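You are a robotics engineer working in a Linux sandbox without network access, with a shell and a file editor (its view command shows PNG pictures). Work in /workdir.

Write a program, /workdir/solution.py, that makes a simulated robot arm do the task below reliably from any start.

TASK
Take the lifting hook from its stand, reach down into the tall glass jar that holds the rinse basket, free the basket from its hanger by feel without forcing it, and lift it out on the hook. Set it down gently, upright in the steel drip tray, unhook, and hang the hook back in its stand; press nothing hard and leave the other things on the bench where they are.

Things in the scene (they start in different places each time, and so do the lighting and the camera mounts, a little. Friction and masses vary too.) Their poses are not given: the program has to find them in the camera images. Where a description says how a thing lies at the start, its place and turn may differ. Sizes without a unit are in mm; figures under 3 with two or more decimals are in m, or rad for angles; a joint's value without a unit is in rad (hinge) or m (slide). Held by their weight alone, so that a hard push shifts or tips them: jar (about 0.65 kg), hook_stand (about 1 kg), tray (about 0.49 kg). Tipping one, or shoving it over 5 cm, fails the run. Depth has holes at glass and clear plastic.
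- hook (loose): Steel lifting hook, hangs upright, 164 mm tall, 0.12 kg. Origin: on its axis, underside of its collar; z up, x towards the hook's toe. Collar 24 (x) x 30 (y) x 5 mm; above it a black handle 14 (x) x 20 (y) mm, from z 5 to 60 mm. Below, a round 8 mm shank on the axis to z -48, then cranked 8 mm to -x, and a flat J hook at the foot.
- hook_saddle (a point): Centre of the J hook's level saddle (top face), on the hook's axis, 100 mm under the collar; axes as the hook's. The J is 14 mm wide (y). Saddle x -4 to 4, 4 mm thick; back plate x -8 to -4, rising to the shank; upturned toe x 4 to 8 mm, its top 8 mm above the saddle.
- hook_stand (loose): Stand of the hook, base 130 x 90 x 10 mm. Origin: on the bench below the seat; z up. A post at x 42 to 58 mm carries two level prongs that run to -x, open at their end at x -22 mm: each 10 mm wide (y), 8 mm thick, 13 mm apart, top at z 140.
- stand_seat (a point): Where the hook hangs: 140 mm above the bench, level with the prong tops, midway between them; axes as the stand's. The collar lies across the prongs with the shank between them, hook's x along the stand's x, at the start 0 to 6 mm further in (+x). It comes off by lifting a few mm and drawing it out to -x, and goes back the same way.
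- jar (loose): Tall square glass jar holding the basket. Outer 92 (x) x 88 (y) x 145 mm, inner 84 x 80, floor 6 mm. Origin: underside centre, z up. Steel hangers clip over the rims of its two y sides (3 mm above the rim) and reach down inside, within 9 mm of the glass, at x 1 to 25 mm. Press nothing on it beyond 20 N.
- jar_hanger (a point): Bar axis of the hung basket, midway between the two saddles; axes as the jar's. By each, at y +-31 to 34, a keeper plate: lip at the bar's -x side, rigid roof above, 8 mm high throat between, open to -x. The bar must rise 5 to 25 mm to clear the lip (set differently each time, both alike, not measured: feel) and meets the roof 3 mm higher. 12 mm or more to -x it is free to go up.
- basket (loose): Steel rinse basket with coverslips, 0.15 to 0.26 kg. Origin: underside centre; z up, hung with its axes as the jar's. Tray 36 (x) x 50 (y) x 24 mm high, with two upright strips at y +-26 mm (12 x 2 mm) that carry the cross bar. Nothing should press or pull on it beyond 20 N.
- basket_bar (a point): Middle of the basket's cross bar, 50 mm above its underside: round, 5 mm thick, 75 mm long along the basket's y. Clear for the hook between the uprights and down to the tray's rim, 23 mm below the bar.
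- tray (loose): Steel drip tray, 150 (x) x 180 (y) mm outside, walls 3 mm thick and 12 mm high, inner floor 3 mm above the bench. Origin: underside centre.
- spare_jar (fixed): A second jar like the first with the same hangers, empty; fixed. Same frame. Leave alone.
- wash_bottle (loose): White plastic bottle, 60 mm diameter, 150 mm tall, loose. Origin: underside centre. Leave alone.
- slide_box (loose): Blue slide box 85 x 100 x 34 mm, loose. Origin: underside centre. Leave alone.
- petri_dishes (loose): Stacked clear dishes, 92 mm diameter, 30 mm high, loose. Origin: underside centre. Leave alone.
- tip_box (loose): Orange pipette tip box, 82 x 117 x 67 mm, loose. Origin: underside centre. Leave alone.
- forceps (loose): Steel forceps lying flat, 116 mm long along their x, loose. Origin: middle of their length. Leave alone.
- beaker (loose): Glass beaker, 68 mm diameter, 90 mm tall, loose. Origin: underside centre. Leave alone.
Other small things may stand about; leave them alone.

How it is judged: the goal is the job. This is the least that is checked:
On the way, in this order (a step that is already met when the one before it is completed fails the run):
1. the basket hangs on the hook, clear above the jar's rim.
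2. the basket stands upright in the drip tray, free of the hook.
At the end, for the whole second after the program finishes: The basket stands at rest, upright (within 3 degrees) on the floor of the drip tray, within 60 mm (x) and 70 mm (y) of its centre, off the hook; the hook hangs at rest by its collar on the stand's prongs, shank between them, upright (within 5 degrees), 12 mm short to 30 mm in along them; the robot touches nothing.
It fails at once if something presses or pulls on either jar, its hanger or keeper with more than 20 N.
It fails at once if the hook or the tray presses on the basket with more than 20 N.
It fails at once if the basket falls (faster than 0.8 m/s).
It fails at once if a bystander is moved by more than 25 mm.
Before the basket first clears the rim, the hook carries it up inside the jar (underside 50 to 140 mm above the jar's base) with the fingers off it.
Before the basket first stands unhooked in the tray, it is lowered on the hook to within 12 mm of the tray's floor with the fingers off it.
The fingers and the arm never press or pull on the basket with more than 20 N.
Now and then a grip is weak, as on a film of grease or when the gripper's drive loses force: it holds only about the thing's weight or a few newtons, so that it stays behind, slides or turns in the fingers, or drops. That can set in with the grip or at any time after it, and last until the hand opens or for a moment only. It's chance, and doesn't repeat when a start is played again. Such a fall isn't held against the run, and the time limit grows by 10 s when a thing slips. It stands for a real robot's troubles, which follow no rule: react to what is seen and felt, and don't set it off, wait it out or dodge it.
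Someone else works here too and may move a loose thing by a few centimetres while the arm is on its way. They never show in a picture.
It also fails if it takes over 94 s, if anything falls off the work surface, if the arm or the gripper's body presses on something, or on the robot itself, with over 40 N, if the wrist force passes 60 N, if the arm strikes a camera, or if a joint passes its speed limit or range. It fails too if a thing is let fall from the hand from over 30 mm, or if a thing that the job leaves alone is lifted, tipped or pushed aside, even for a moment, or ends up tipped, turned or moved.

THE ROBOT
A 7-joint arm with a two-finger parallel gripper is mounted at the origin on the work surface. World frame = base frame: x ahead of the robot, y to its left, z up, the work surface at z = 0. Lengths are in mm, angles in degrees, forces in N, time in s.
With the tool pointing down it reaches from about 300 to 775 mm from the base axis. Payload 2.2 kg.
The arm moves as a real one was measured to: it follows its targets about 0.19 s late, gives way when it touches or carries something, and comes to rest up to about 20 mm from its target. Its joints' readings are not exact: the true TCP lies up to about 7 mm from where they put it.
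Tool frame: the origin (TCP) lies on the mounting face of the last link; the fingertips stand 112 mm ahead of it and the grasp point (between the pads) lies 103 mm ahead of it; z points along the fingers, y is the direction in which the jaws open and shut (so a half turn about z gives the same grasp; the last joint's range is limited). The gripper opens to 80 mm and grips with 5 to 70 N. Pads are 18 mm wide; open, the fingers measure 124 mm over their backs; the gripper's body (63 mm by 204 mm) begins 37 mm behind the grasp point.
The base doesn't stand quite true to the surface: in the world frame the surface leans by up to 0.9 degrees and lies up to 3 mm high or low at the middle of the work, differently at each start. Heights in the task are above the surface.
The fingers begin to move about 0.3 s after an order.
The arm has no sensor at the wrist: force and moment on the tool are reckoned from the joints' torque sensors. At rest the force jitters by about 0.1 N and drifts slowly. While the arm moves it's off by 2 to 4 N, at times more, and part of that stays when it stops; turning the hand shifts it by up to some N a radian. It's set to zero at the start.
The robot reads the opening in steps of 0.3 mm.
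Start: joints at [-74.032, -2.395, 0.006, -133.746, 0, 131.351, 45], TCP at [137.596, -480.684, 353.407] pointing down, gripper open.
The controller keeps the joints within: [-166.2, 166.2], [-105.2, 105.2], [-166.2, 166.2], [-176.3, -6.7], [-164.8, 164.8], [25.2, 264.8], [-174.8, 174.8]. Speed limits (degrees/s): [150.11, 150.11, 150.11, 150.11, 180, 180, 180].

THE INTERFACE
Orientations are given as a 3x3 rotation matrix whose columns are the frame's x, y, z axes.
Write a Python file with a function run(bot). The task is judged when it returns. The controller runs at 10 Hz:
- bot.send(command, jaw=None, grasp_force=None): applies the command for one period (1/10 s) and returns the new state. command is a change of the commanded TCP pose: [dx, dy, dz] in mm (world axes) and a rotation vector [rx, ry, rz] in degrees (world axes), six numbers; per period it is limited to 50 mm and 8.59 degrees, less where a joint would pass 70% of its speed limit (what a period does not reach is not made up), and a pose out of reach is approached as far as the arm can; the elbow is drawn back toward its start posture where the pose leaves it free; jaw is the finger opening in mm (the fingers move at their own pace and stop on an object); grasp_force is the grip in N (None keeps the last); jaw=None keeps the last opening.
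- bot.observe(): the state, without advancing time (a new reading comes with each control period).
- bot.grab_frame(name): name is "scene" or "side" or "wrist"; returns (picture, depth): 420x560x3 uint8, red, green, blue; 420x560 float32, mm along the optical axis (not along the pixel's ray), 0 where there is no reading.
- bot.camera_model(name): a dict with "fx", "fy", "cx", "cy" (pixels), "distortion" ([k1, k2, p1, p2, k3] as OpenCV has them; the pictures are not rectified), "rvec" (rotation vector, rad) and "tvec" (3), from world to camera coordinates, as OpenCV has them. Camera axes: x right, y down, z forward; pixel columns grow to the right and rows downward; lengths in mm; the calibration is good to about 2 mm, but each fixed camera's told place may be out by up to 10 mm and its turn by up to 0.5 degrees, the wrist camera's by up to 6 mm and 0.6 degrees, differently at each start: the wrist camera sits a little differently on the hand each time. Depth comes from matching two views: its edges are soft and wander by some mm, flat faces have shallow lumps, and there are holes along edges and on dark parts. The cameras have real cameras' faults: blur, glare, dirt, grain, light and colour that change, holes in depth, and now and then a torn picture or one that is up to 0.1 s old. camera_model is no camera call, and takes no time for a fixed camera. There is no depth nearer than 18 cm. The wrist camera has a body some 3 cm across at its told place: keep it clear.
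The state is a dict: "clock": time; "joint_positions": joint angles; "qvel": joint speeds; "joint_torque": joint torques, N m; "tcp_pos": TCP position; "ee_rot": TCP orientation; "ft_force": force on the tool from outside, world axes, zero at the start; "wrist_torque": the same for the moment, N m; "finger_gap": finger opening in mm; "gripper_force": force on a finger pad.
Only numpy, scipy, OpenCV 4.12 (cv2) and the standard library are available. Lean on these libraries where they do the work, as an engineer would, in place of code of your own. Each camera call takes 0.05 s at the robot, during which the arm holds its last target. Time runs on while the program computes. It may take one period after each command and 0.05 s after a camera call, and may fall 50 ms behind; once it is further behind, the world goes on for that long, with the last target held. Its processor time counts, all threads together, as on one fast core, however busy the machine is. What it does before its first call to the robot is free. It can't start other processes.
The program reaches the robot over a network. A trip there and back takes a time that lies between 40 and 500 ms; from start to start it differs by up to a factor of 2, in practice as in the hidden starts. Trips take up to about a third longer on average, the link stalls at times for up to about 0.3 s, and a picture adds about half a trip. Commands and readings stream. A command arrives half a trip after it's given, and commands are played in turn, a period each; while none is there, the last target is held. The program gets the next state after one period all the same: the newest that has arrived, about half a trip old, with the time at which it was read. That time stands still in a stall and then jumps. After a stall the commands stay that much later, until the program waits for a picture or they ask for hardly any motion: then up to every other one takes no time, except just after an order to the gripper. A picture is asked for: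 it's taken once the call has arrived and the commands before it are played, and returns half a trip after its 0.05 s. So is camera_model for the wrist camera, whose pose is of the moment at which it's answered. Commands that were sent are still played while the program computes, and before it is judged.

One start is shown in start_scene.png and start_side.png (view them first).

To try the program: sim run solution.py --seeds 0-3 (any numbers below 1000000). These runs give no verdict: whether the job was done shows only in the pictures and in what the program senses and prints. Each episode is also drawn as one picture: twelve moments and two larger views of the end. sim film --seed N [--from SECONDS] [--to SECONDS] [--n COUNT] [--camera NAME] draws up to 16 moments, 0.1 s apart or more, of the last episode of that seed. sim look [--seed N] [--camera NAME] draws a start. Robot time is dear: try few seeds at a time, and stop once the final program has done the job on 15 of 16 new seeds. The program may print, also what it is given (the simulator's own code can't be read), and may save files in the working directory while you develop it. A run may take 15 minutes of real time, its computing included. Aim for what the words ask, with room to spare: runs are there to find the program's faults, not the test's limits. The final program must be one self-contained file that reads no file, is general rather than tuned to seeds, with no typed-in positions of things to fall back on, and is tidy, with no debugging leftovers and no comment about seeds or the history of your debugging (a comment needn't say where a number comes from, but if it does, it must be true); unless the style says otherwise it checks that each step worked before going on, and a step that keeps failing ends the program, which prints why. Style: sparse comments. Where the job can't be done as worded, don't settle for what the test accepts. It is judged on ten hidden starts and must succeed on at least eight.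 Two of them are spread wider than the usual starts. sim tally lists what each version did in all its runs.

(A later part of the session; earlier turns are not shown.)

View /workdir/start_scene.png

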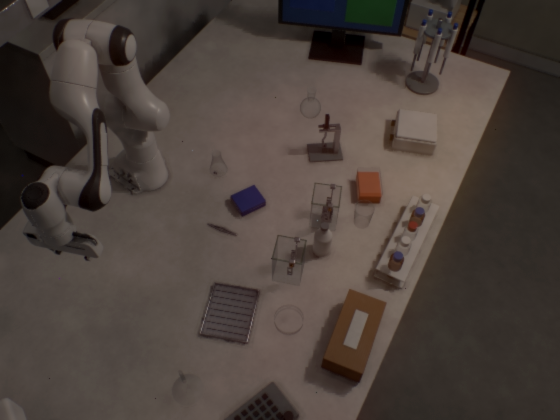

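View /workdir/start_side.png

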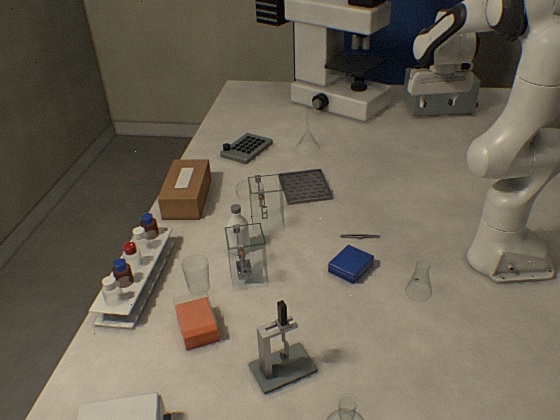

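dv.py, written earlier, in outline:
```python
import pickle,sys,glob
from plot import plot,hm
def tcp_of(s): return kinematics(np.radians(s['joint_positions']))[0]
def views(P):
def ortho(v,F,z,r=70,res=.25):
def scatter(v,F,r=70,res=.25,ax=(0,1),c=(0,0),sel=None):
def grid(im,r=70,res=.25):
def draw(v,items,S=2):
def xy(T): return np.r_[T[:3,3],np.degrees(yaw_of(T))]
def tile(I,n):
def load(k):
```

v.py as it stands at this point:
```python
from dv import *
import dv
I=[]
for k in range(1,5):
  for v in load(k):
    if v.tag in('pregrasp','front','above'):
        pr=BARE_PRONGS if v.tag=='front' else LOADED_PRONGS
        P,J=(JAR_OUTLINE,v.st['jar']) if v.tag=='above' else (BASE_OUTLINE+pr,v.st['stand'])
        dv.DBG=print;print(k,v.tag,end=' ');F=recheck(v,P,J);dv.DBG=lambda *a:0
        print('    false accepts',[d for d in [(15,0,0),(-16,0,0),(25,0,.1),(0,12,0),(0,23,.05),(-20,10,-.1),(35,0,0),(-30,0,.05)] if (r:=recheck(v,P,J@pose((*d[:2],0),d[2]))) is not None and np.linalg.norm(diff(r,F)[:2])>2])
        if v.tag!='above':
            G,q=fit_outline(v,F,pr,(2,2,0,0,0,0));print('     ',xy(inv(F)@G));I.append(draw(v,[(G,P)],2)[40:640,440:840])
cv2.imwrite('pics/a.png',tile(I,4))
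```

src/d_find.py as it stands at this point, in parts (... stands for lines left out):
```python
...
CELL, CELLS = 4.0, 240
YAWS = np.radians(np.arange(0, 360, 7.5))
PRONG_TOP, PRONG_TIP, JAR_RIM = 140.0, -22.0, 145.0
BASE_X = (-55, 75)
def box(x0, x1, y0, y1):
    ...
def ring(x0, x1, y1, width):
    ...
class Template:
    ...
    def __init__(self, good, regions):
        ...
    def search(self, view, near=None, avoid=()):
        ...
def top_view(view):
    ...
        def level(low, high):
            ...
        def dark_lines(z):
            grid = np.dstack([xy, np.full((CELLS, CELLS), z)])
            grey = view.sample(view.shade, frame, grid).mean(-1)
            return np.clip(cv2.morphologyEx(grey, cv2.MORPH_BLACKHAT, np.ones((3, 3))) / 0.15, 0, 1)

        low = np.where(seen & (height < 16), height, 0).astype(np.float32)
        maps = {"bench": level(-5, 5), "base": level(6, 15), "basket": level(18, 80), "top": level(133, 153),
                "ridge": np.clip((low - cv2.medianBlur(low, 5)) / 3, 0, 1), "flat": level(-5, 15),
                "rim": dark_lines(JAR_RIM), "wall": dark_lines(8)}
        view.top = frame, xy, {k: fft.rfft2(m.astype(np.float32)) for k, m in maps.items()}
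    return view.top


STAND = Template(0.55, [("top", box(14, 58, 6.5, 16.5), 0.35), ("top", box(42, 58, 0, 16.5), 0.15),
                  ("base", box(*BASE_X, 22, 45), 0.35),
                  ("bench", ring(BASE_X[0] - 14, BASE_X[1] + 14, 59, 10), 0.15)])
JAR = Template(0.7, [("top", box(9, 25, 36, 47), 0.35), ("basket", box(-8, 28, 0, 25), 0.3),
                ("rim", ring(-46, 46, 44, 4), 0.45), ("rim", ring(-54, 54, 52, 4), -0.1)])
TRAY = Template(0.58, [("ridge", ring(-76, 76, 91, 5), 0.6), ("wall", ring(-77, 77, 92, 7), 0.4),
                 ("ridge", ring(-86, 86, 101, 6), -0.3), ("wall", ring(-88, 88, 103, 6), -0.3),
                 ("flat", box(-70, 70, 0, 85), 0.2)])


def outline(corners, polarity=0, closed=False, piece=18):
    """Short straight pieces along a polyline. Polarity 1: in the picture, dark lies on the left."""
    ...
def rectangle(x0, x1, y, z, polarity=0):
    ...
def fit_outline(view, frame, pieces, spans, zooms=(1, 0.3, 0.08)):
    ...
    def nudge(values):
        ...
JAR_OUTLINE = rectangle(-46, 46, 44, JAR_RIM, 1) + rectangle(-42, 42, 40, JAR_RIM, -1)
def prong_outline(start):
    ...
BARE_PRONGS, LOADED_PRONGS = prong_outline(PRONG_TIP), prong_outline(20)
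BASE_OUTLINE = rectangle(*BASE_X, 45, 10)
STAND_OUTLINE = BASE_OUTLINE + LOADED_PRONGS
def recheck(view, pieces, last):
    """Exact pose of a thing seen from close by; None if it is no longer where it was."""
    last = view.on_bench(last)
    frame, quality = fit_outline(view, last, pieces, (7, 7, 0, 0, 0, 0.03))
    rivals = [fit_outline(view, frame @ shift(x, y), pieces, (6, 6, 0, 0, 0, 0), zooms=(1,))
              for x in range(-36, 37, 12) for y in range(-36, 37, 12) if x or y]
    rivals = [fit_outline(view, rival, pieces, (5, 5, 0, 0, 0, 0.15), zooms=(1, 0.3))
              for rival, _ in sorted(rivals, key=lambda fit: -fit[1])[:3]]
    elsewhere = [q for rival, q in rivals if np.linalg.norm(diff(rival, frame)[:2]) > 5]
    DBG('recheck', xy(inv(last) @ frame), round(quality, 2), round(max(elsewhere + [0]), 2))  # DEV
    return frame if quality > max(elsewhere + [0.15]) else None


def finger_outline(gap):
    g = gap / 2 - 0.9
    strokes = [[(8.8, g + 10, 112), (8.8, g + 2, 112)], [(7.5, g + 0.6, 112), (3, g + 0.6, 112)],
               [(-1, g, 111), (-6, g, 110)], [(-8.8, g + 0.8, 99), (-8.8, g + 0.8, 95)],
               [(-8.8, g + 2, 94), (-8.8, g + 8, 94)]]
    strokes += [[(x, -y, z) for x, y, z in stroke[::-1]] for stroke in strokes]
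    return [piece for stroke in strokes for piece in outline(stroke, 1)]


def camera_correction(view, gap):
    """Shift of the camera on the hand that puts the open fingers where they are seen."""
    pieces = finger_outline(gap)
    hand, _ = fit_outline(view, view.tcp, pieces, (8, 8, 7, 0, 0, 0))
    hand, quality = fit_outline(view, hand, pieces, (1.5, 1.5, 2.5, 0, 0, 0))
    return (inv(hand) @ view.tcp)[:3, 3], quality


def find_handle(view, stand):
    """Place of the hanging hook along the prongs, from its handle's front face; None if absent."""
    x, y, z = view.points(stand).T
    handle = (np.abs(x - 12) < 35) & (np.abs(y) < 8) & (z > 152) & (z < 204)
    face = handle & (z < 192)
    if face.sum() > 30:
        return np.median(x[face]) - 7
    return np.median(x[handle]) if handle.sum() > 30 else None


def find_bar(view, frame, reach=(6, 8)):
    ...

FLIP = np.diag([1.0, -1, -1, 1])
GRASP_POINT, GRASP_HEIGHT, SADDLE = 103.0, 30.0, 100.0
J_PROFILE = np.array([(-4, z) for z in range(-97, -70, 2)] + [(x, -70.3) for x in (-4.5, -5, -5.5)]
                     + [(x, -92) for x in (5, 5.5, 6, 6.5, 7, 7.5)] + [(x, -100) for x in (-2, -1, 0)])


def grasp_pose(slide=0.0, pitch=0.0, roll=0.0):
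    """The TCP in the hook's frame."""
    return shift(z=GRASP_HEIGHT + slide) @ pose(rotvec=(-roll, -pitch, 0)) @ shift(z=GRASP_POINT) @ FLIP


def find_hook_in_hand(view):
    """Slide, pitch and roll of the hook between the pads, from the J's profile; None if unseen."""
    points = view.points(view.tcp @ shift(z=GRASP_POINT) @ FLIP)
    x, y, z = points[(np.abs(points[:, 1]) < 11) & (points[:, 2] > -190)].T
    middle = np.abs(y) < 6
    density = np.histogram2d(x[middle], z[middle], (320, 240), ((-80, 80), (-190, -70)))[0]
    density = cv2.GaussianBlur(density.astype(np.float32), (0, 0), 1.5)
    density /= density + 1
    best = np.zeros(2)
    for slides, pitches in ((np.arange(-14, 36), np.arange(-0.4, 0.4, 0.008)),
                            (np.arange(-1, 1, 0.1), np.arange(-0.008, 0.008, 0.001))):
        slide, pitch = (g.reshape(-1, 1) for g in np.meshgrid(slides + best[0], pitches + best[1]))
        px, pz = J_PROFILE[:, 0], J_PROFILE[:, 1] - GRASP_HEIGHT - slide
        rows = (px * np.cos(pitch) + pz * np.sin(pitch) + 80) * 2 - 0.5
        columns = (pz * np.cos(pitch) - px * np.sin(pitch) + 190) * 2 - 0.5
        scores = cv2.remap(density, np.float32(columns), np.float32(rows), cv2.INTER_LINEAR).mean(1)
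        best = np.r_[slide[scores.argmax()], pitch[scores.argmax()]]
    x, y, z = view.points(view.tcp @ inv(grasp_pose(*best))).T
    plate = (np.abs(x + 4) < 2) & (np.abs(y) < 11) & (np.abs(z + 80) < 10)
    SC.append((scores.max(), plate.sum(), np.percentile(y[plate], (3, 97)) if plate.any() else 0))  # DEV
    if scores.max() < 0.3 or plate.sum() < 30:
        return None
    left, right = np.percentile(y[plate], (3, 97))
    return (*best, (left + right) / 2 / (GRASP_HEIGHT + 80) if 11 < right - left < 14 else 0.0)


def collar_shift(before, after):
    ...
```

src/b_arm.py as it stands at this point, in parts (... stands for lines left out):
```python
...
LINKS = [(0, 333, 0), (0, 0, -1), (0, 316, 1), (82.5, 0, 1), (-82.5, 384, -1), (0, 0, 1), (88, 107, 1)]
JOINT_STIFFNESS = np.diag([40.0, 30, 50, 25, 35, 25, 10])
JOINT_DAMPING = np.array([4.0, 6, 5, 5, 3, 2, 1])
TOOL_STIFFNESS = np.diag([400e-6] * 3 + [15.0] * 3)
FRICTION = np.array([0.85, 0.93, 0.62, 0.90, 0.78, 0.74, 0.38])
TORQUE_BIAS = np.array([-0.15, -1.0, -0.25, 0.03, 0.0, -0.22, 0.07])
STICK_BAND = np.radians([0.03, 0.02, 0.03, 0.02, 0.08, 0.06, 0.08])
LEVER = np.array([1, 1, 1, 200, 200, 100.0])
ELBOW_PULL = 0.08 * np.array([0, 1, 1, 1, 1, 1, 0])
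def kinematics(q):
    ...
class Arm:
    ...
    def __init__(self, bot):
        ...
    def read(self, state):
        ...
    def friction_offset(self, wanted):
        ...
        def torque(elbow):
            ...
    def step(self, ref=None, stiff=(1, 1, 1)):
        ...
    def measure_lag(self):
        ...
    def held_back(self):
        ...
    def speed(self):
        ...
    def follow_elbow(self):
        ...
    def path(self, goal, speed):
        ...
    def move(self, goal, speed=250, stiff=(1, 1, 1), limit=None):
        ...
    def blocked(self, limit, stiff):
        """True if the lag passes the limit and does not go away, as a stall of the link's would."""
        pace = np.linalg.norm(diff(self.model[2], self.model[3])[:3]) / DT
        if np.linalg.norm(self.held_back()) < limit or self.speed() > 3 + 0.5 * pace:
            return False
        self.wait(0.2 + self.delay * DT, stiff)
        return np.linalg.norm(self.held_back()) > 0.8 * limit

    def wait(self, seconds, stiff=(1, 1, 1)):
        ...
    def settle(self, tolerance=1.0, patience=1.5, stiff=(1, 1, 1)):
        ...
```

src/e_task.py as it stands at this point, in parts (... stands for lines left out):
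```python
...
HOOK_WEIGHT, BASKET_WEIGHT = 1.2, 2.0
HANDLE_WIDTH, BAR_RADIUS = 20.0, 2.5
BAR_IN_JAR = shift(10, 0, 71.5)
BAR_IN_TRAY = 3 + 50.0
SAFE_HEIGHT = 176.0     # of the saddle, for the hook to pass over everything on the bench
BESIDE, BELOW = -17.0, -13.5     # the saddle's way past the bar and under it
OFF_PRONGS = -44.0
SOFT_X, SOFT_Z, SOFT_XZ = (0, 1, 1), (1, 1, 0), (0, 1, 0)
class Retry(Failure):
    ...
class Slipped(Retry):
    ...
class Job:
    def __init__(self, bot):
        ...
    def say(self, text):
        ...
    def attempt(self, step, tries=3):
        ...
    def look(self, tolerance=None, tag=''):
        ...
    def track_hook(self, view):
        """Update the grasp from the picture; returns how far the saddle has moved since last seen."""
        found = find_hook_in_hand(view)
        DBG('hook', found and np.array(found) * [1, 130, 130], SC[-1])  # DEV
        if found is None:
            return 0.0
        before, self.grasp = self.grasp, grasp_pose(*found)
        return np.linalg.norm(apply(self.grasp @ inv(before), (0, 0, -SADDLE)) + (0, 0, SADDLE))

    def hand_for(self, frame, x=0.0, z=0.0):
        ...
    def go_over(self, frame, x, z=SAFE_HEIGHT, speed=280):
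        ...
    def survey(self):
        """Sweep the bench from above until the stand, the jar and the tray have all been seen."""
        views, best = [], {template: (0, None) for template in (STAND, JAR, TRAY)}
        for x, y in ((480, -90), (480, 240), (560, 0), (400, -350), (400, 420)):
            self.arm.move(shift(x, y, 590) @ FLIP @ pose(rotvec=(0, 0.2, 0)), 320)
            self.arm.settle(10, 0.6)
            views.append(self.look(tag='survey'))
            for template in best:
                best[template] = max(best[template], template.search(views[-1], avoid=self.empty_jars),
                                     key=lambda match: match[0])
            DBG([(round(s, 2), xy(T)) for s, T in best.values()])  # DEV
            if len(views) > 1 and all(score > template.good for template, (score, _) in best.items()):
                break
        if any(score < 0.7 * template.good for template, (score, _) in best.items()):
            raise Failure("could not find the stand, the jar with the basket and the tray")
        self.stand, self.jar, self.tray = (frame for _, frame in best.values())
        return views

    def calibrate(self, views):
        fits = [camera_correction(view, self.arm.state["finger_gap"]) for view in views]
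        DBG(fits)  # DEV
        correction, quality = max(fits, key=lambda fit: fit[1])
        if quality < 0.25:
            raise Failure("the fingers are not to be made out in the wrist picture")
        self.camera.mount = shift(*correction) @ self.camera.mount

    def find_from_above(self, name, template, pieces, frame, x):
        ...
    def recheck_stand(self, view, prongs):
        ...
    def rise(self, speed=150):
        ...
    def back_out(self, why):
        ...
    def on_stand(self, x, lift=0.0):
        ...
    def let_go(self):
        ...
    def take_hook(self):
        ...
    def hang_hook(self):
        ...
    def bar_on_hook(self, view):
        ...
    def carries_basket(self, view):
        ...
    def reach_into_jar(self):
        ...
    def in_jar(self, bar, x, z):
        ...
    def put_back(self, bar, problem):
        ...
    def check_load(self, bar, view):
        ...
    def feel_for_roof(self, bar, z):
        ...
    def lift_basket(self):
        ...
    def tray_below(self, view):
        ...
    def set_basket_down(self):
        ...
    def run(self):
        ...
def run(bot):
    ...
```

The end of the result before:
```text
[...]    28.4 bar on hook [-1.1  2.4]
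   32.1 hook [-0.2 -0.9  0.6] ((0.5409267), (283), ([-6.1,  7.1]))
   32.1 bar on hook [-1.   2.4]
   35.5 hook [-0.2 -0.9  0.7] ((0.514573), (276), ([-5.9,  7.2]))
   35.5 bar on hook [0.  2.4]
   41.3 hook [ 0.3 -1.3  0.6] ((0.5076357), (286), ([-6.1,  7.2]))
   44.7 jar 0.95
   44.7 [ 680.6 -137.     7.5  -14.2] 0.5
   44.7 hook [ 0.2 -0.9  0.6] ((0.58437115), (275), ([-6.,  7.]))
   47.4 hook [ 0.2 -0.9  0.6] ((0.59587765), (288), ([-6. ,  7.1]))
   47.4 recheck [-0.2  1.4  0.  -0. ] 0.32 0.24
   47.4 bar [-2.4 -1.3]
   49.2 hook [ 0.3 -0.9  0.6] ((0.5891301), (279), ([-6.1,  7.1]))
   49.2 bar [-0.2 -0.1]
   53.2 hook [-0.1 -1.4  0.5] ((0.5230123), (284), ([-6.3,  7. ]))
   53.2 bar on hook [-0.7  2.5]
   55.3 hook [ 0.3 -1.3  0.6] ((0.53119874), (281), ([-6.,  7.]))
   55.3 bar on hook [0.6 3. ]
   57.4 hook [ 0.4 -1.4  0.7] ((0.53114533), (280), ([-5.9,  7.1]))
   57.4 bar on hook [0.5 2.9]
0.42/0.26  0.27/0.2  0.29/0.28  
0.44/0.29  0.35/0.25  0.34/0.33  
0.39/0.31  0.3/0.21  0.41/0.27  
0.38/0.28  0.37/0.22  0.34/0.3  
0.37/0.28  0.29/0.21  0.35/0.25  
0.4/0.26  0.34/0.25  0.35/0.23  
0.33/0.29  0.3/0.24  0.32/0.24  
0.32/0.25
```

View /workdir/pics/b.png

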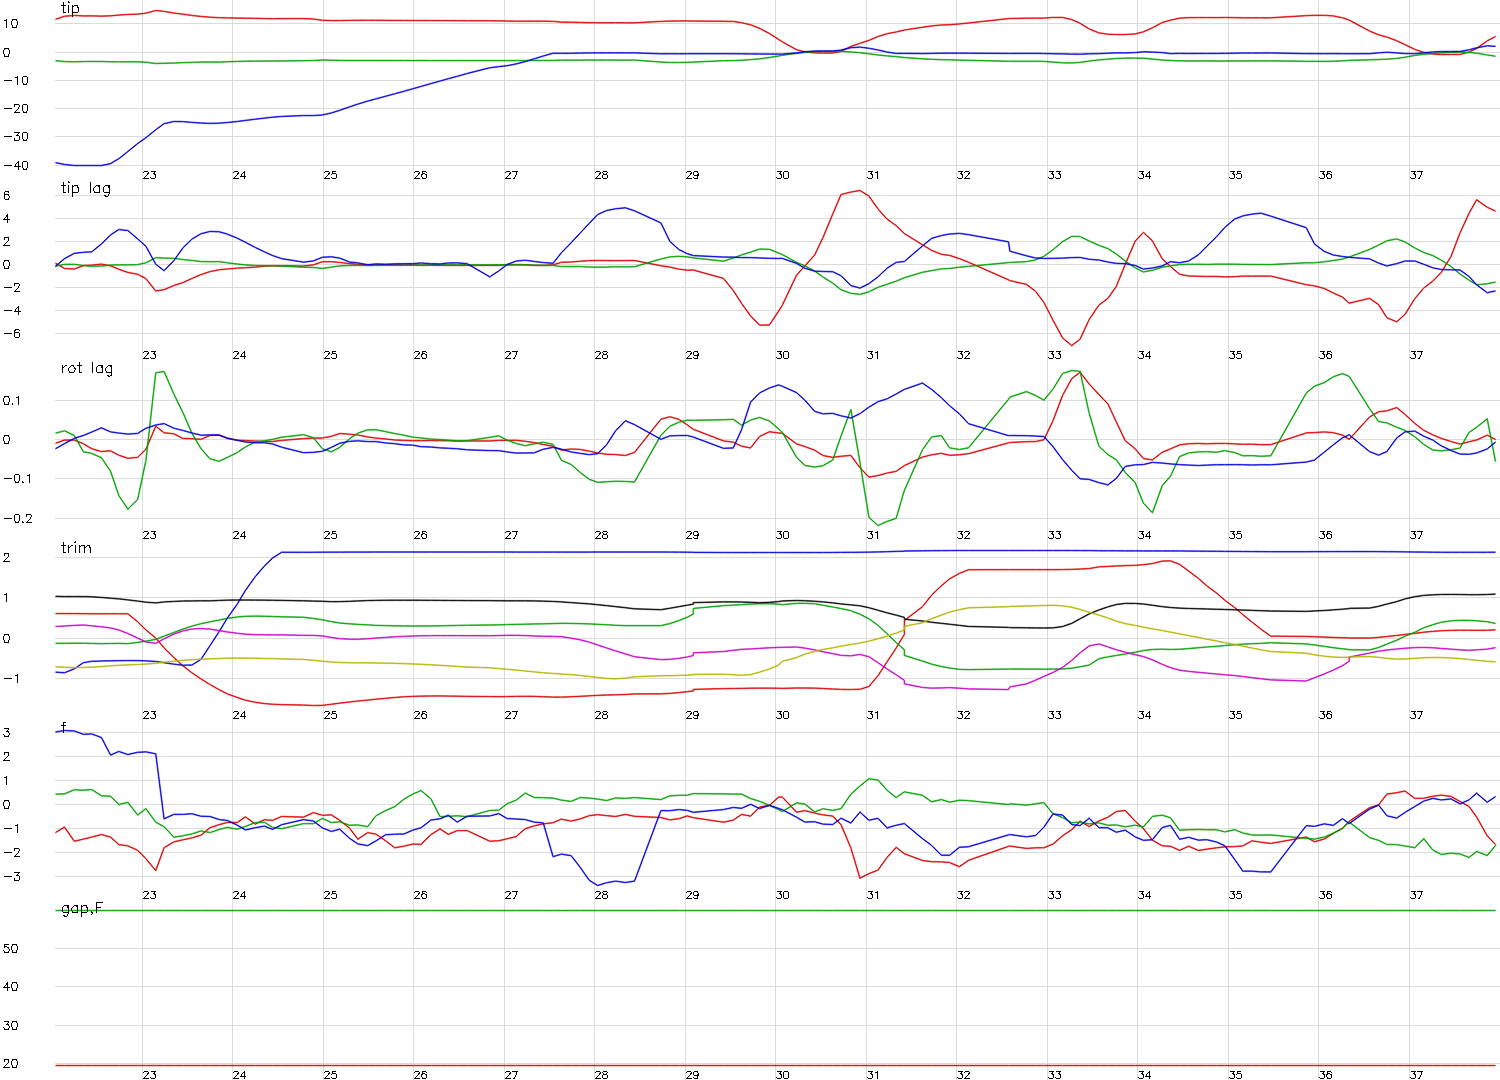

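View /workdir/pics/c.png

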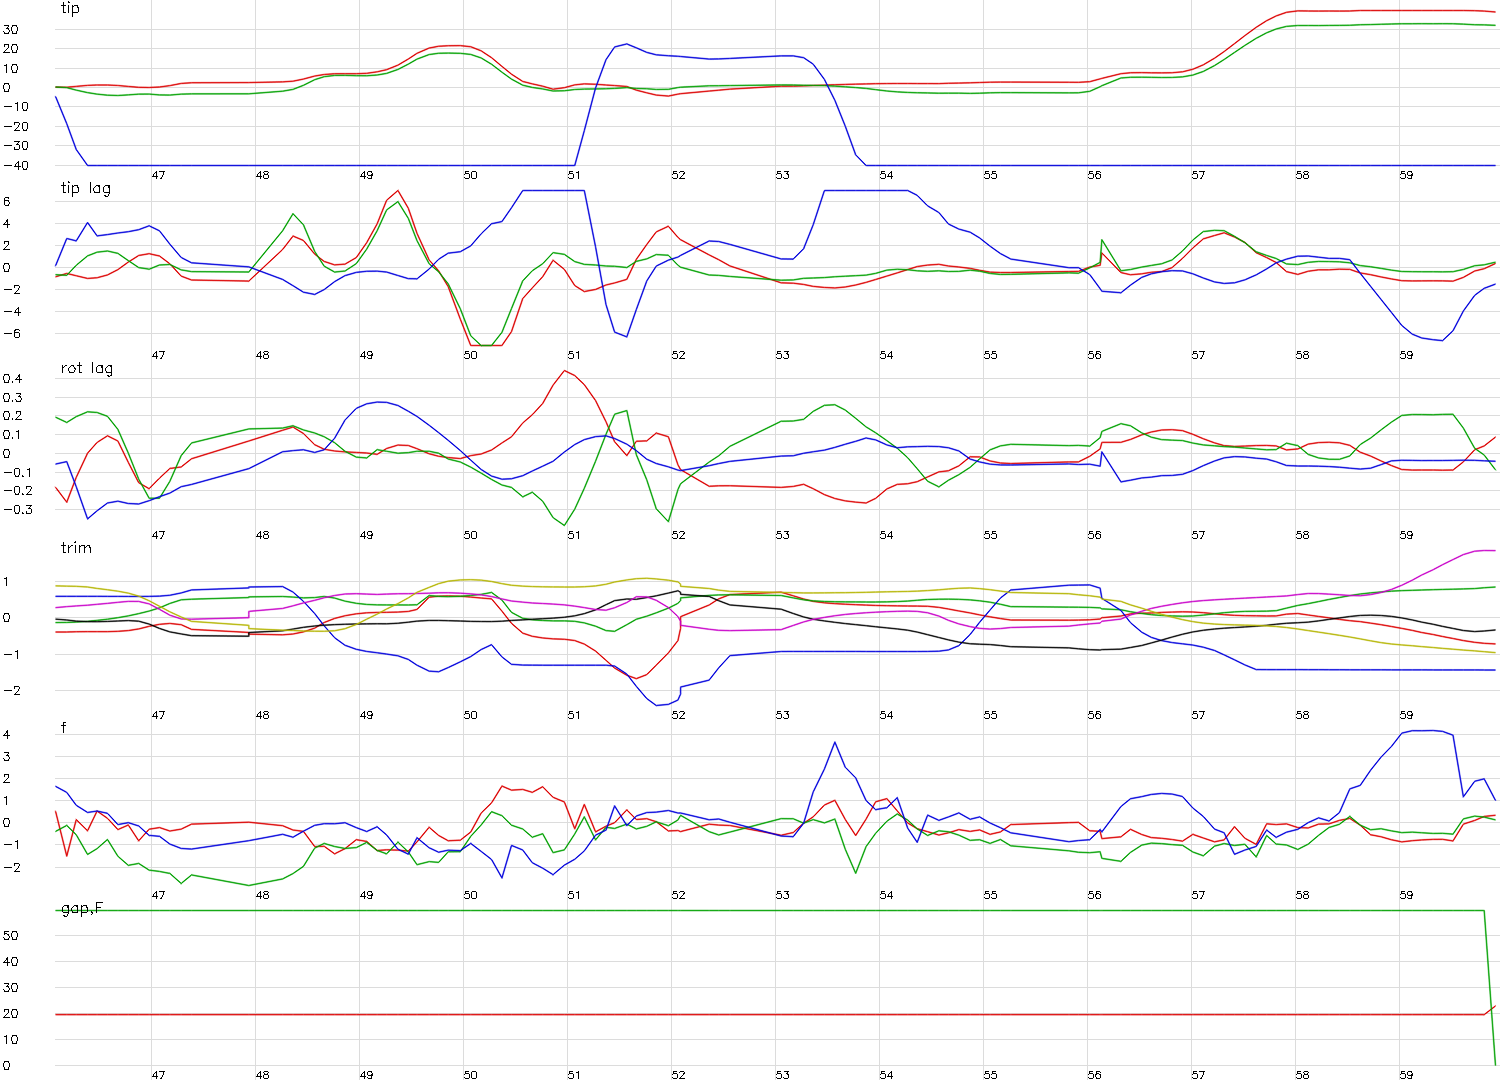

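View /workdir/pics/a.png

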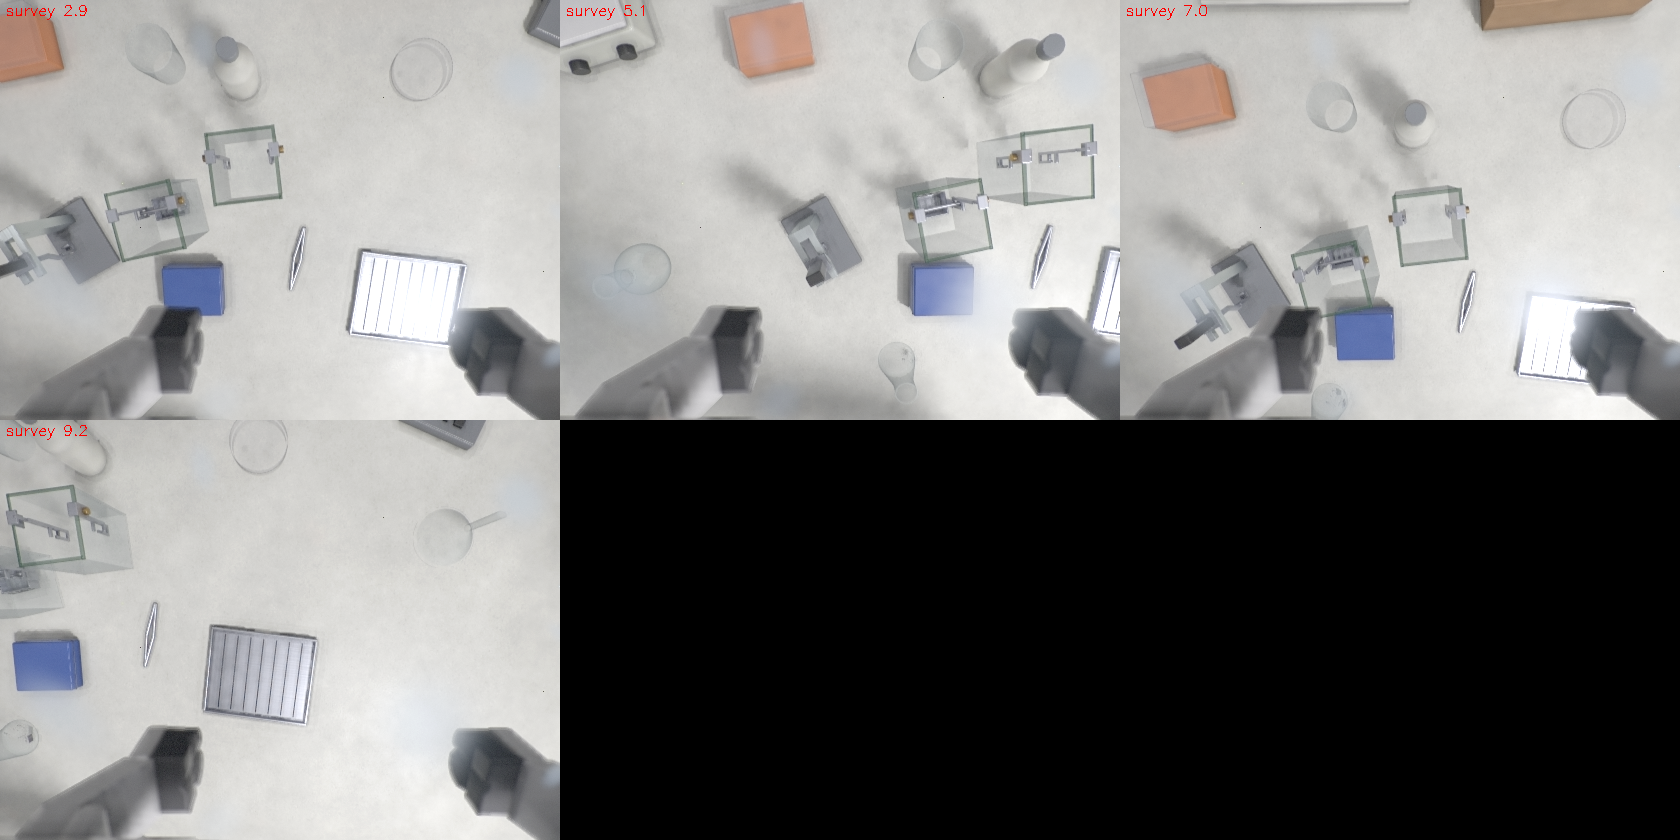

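```bash
cd /workdir; cat > v.py <<'E'
from dv import *
I=[]
for k in (7,1,3,8,12,6):
    v=load(k)[1];c,q=camera_correction(v,80.3)
    if k==7:c=np.array([2.1,1.3,.6])
    g=80.3/2-.9
    ex=[p for s in(-1,1) for p in outline([(8.8,s*(g+11),112),(8.8,s*(g+11),94),(-8.8,s*(g+11),94)])]
    I.append(draw(v,[(v.tcp@shift(*-c),finger_outline(80.3)+ex)],3)[280*3:,120*3:]); I[-1]=np.hstack([I[-1][:,:400],I[-1][:,-420:]])
cv2.imwrite('pics/a.png',tile(I,2))
P=[]
t=np.arange(1,54,.1)
for k in (5,6,7,8,9,10,11,12):
    L=pickle.load(open(f'data/r{k}.pkl','rb'))[0];P.append(np.interp(t,[l[2]['clock'] for l in L],[l[6] for l in L]))
plot(t,[('delay',np.array(P[:4]).T),('delay',np.array(P[4:]).T)],'pics/b.png',H=250)
E
python3 v.py; grep -h -m3 'hook \[' data/r{5,6,7,8,9,10,11,12}.txt | paste - - - | cut -c1-200
```

View /workdir/pics/a.png

View /workdir/pics/b.png

```text
   16.0 hook [ 0.7 -0.3  0.9] ((0.59222686), (259), ([-5.7,  7.2]))	   18.7 hook [ 0.7 -0.3  0.8] ((0.60758746), (274), ([-5.8,  7.2]))	   20.2 hook [ 0.3 -0.3  0.7] ((0.5856501), (259), ([-5.9,  7. ]
   16.3 hook [ 0.3 -1.   0.7] ((0.52969635), (227), ([-5.8,  7. ]))	   19.0 hook [-0.2 -1.3  0.5] ((0.5233044), (235), ([-6.2,  7. ]))	   20.6 hook [ 0.2 -0.8  0.5] ((0.531377), (226), ([-6.2,  7.2]))
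   22.2 hook [ 0.4 -1.9 -1.1] ((0.59079176), (259), ([-7.4,  5.5]))	   25.3 hook [ 0.4 -2.1 -1.2] ((0.58883995), (276), ([-7.6,  5.6]))	   27.3 hook [ 0.8 -1.8 -1.2] ((0.5810538), (262), ([-7.6,  5.5]
   16.9 hook [-0.2 -0.3  0.8] ((0.60784554), (280), ([-5.7,  7.1]))	   19.7 hook [-0.2 -0.3  0.6] ((0.61588615), (295), ([-6.1,  7. ]))	   21.6 hook [-0.3 -0.3  0.6] ((0.61846673), (296), ([-6.2,  7.2
   15.2 hook [ 0.3 -1.   0.6] ((0.5940166), (280), ([-5.9,  6.9]))	   17.9 hook [ 0.2 -0.9  0.5] ((0.5975508), (281), ([-6.2,  6.9]))	   19.6 hook [ 0.3 -0.9  0.4] ((0.58653766), (273), ([-6.1,  6.8])
   16.4 hook [-0.2  0.3  0.7] ((0.61831284), (271), ([-5.7,  6.9]))	   19.1 hook [-0.3  0.3  0.4] ((0.6237102), (291), ([-6.2,  7. ]))	   21.1 hook [-0.2  0.3  0.4] ((0.62168336), (286), ([-6.1,  6.7]
   16.5 hook [ 0.3 -1.3  1.4] ((0.5794097), (244), ([-4.9,  7.3]))	   19.2 hook [ 0.3 -1.3  1. ] ((0.6122733), (273), ([-5.7,  7.3]))	   20.7 hook [ 0.2 -0.9  0.8] ((0.59652275), (268), ([-5.9,  7.2])
   16.7 hook [ 0.3 -0.9  0.7] ((0.5879601), (281), ([-5.9,  7.1]))	   19.3 hook [-0.1 -1.3  0.6] ((0.59382623), (286), ([-6.,  7.]))	   20.9 hook [-0.1 -0.9  0.7] ((0.5895547), (283), ([-6.1,  7.3]))
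```

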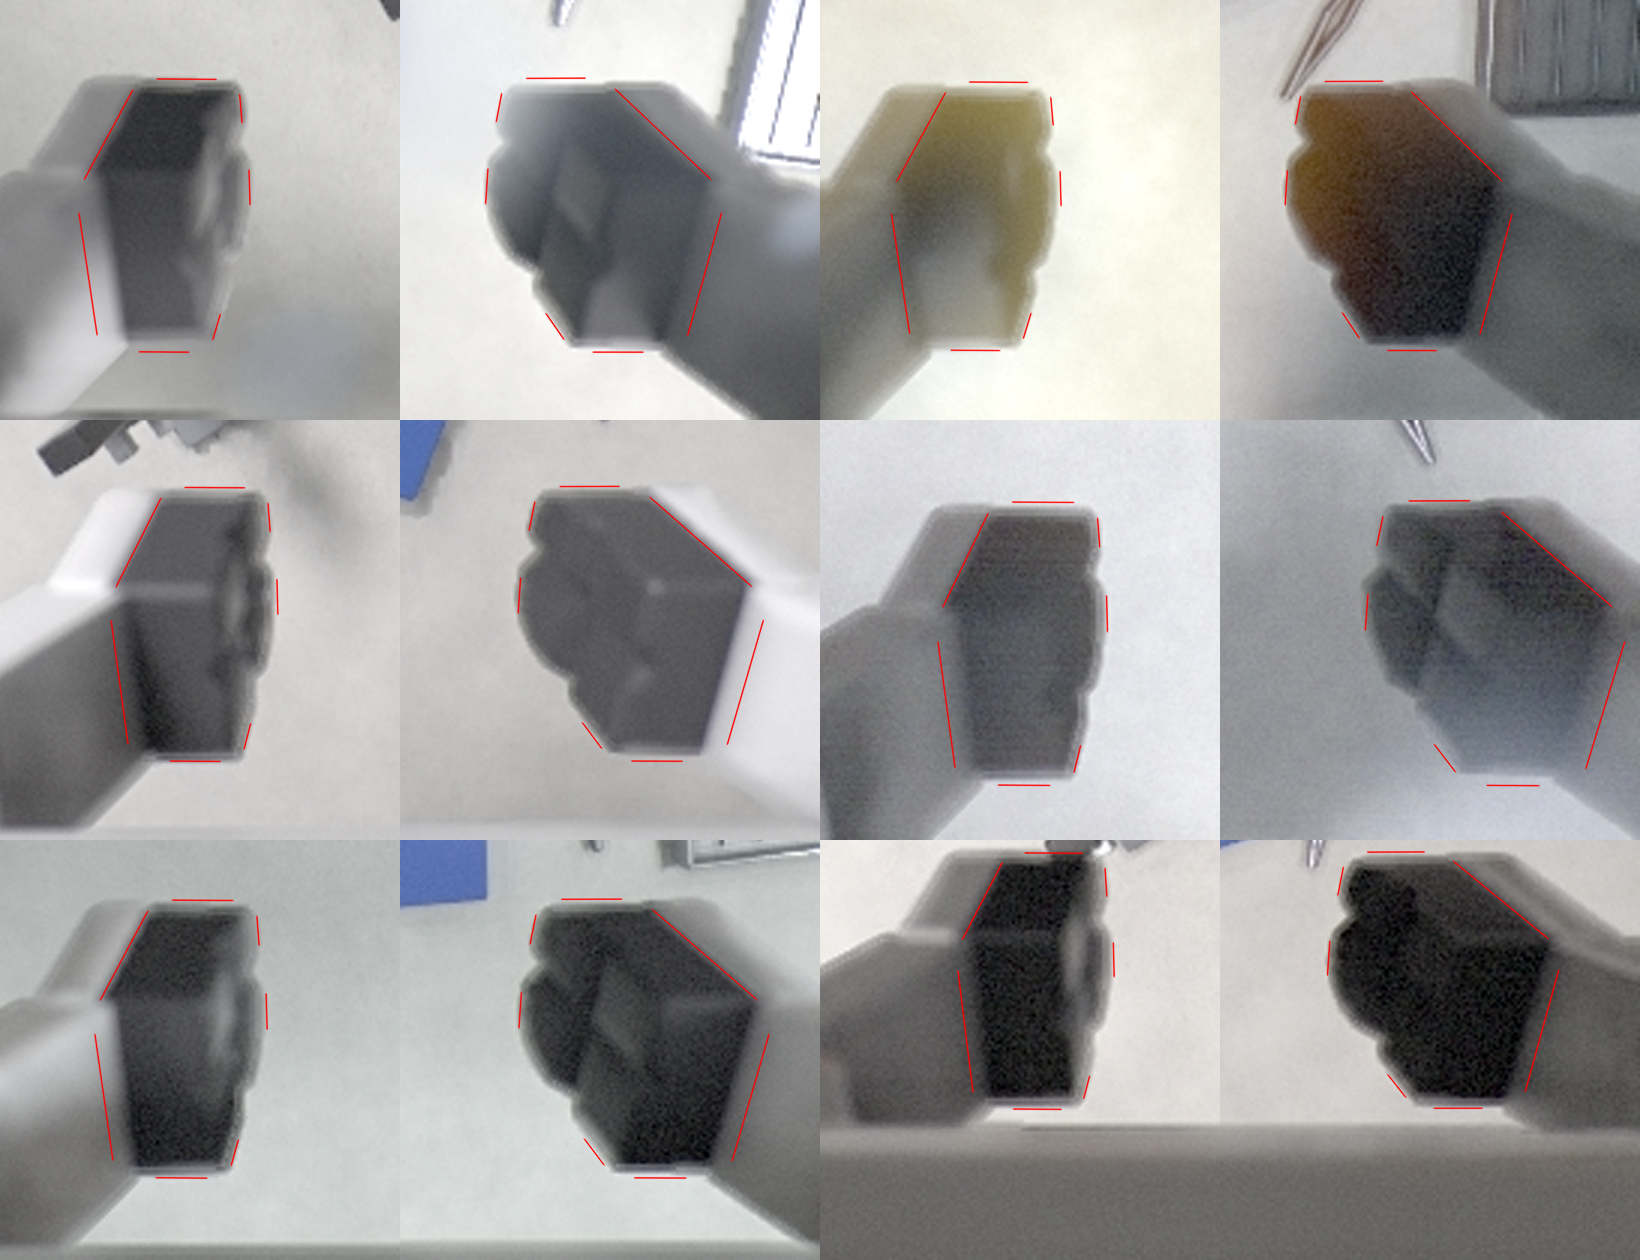

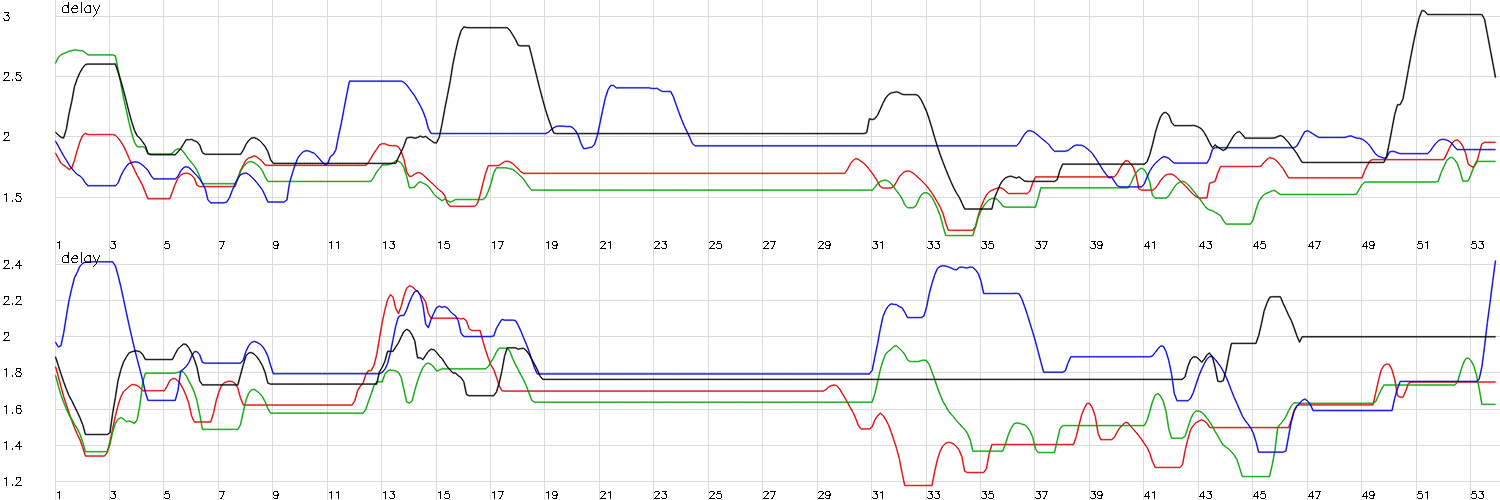

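```bash
cd /workdir; python3 - <<'E'
s=open('src/d_find.py').read()
a=s.index("def finger_outline");b=s.index("def find_handle")
s=s[:a]+'''def finger_outline(gap):
    """Round the black tips of both fingers."""
    g = gap / 2
    strokes = [[(8.3, g + 9, 112), (8.3, g + 1, 112)], [(7, g, 112), (3, g, 112)],
               [(-1, g - 0.7, 111), (-6, g - 0.7, 110)], [(-8.4, g + 0.4, 99), (-8.4, g + 0.4, 95)],
               [(-8.4, g + 1, 94.3), (-8.4, g + 7, 94.3)],
               [(-7, g + 8.2, 94.3), (7, g + 8.2, 94.3)], [(8.3, g + 9.8, 96), (8.3, g + 9.8, 111)]]
    strokes += [[(x, -y, z) for x, y, z in stroke[::-1]] for stroke in strokes]
    return [piece for stroke in strokes for piece in outline(stroke, 1)]


def camera_correction(view, gap):
    """Shift of the camera on the hand that puts the open fingers where they are seen."""
    pieces = finger_outline(gap)
    hand, _ = fit_outline(view, view.tcp, pieces, (7, 7, 6, 0, 0, 0))
    hand, quality = fit_outline(view, hand, pieces, (1.5, 1.5, 2.5, 0, 0, 0))
    return (inv(hand) @ view.tcp)[:3, 3], quality


'''+s[b:]
s=s.replace("max(elsewhere + [0.15])","max(elsewhere + [0.17]) / 1.1")
s=s.replace("def grasp_pose(slide=0.0, pitch=0.0, roll=0.0):","def grasp_pose(slide=0.0, pitch=0.0, side=0.0):").replace("shift(z=GRASP_HEIGHT + slide) @ pose(rotvec=(-roll, -pitch, 0))","pose((0, -side, GRASP_HEIGHT + slide), rotvec=(0, -pitch, 0))")
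s=s.replace("Slide, pitch and roll of","Slide, pitch and side offset of")
s=s.replace("    return (*best, (left + right) / 2 / (GRASP_HEIGHT + 80) if 11 < right - left < 14 else 0.0)","    # The depth picture's shadow trims the plate's -y edge, so its +y edge is the one to go by.\n    return (*best, right - 7 if 11.5 < right - left < 14 else None)")
s=s.replace("TRAY = Template(0.58","TRAY = Template(0.5")
open('src/d_find.py','w').write(s)

s=open('src/b_arm.py').read()
a=s.index("        self.wait(0.2 + self.delay");b=s.index("    def wait(")
s=s[:a]+'''        still = 0
        for waited in range(15):
            self.step(stiff=stiff)
            if not self.fresh:
                continue
            if np.linalg.norm(diff(self.ref, self.tcp)[:3]) < 0.8 * limit:
                return False
            still = still + 1 if self.speed() < 3 else 0
            if waited > self.delay + 2 and still > 2:
                break
        return True

'''+s[b:]
s=s.replace("        if np.linalg.norm(self.held_back()) < limit or self.speed() > 3 + 0.5 * pace:","        if np.linalg.norm(self.lag[:3]) < limit or self.speed() > 3 + 0.5 * pace:")
open('src/b_arm.py','w').write(s)

s=open('src/e_task.py').read()
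s=s.replace("((480, -90), (480, 240), (560, 0), (400, -350), (400, 420))","((460, -110), (460, 230), (560, 0), (400, -350), (400, 420))").replace("shift(x, y, 590)","shift(x, y, 640)")
s=s.replace("found and np.array(found) * [1, 130, 130]","found and np.array(found, float) * [1, 130, 1]")
s=s.replace("        before, self.grasp = self.grasp, grasp_pose(*found)\n","        slide, pitch, side = found\n        before = self.grasp\n        self.grasp = grasp_pose(slide, pitch, -before[1, 3] if side is None else side)\n")
s=s.replace('''        correction, quality = max(fits, key=lambda fit: fit[1])
        if quality < 0.25:
            raise Failure("the fingers are not to be made out in the wrist picture")
        self.camera.mount = shift(*correction) @ self.camera.mount''','''        good = [correction for correction, quality in fits if quality > 0.2]
        if not good:
            raise Failure("the fingers are not to be made out in the wrist picture")
        self.camera.mount = shift(*np.median(good, axis=0)) @ self.camera.mount''')
open('src/e_task.py','w').write(s)
E
cat > v.py <<'E'
from dv import *
for f in range(6):
  P=pickle.load(open(f'data/f{f}.pkl','rb'))[1];V=views(P)
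  print(f,*[camera_correction(v,p[2]['finger_gap'])[0] for v,p in zip(V,P)])
I=[];A=[]
for k in range(13):
    V=load(k);m=V[0].camera.mount;r=[]
    for v in V:
        if v.tag in('survey','end','pregrasp') and v.s['finger_gap']>79 or v.tag=='stand' and v.s['finger_gap']>79:
            v.camera.mount=m;v.pose=v.tcp@m;r.append(camera_correction(v,v.s['finger_gap']))
    print(k,*[c.round(1) for c,q in r],round(min(q for c,q in r),2));A.append(r[0][0])
    if k in (7,1,3,8,12,6):
        v=V[1];I.append(draw(v,[(v.tcp@shift(*-r[1][0]),finger_outline(80.3))],3)[280*3:,120*3:]); I[-1]=np.hstack([I[-1][:,:400],I[-1][:,-420:]])
print(np.mean(A,0))
cv2.imwrite('pics/a.png',tile(I,2))
E
python3 v.py
```

View /workdir/pics/a.png

```text
0 [ 0.06 -1.56  1.25] [ 1.89 -2.37 -0.98]
1 [-1.13 -1.45 -5.6 ] [ 0.85 -1.95 -7.14]
2 [-3.64 -2.39 -3.15] [-0.63 -4.13 -6.62]
3 [-0.26 -3.15  4.49] [ 1.64 -3.91  2.08]
4 [-0.04  0.56  0.93] [ 1.87  0.14 -1.66]
5 [2.14 0.97 0.31] [ 3.85  0.72 -1.82]
0 [ 5.4 -2.1 -1.8] [ 5.4 -2.1 -1.8] [ 4.6 -1.6 -1.1] 0.61
1 [2.6 3.1 0.2] [ 2.9  2.9 -0.2] [ 2.8  2.9 -0.1] [ 2.8  2.9 -0. ] [ 2.8  2.9 -0.1] 0.6
2 [-0.8 -1.4 -5.5] [-1.1 -1.5 -5.6] [-0.9 -1.4 -5.6] [-1.1 -1.5 -5.3] [-1.  -1.6 -5.4] 0.56
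3 [-0.4 -1.2  1.7] [-0.1 -1.5  1.4] [-0.7 -1.5  2. ] [-0.2 -1.5  1.9] [-0.2 -1.5  1.9] 0.6
4 [ 3.6 -3.4  0.5] [ 3.8 -3.5  0.4] [ 3.7 -3.3  0.6] [ 3.6 -3.5  0.6] [ 3.7 -3.3  0.6] 0.55
5 [0.1 0.9 1. ] [0.  0.9 1. ] [0.2 0.6 0.9] [-0.   0.5  1. ] [0.2 0.6 0.8] 0.59
6 [-3.4 -2.4 -3.5] [-3.4 -2.3 -3.6] [-3.3 -2.4 -3.5] [-3.6 -2.7 -3.3] [-3.5 -2.3 -3.3] 0.64
7 [ 2.5  1.1 -0.1] [2.3 1.1 0.1] [2.1 0.9 0.4] [2.3 0.9 0.2] [2.2 1.  0.2] [1.8 0.9 0.4] [ 2.5  1.1 -0.1] 0.5
8 [ 0.1 -3.1  3.8] [ 0.1 -3.1  3.9] [ 0.3 -3.   3.7] [ 0.1 -3.2  3.9] [ 0.1 -3.1  3.6] 0.49
9 [ 0.5 -3.5  1.2] [ 0.3 -3.5  1.2] [ 0.4 -3.5  1.2] [ 0.5 -3.5  1.2] [ 0.5 -3.8  1.1] 0.61
10 [ 5.5 -2.6 -2.9] [ 5.3 -2.4 -2.4] [ 4.9 -2.4 -2.1] [ 4.9 -2.5 -2. ] [ 5.  -2.4 -2.1] 0.57
11 [ 4.2  2.5 -3.9] [ 4.3  2.6 -4. ] [ 4.3  2.6 -4. ] [ 3.9  2.7 -3.6] [ 4.   2.8 -3.7] 0.66
12 [-1.4 -0.8  2.6] [-1.4 -0.8  2.6] [-1.6 -0.9  2.9] [-1.7 -0.8  2.9] [-1.4 -1.1  2.7] 0.67
[ 1.42 -0.99 -0.51]
```

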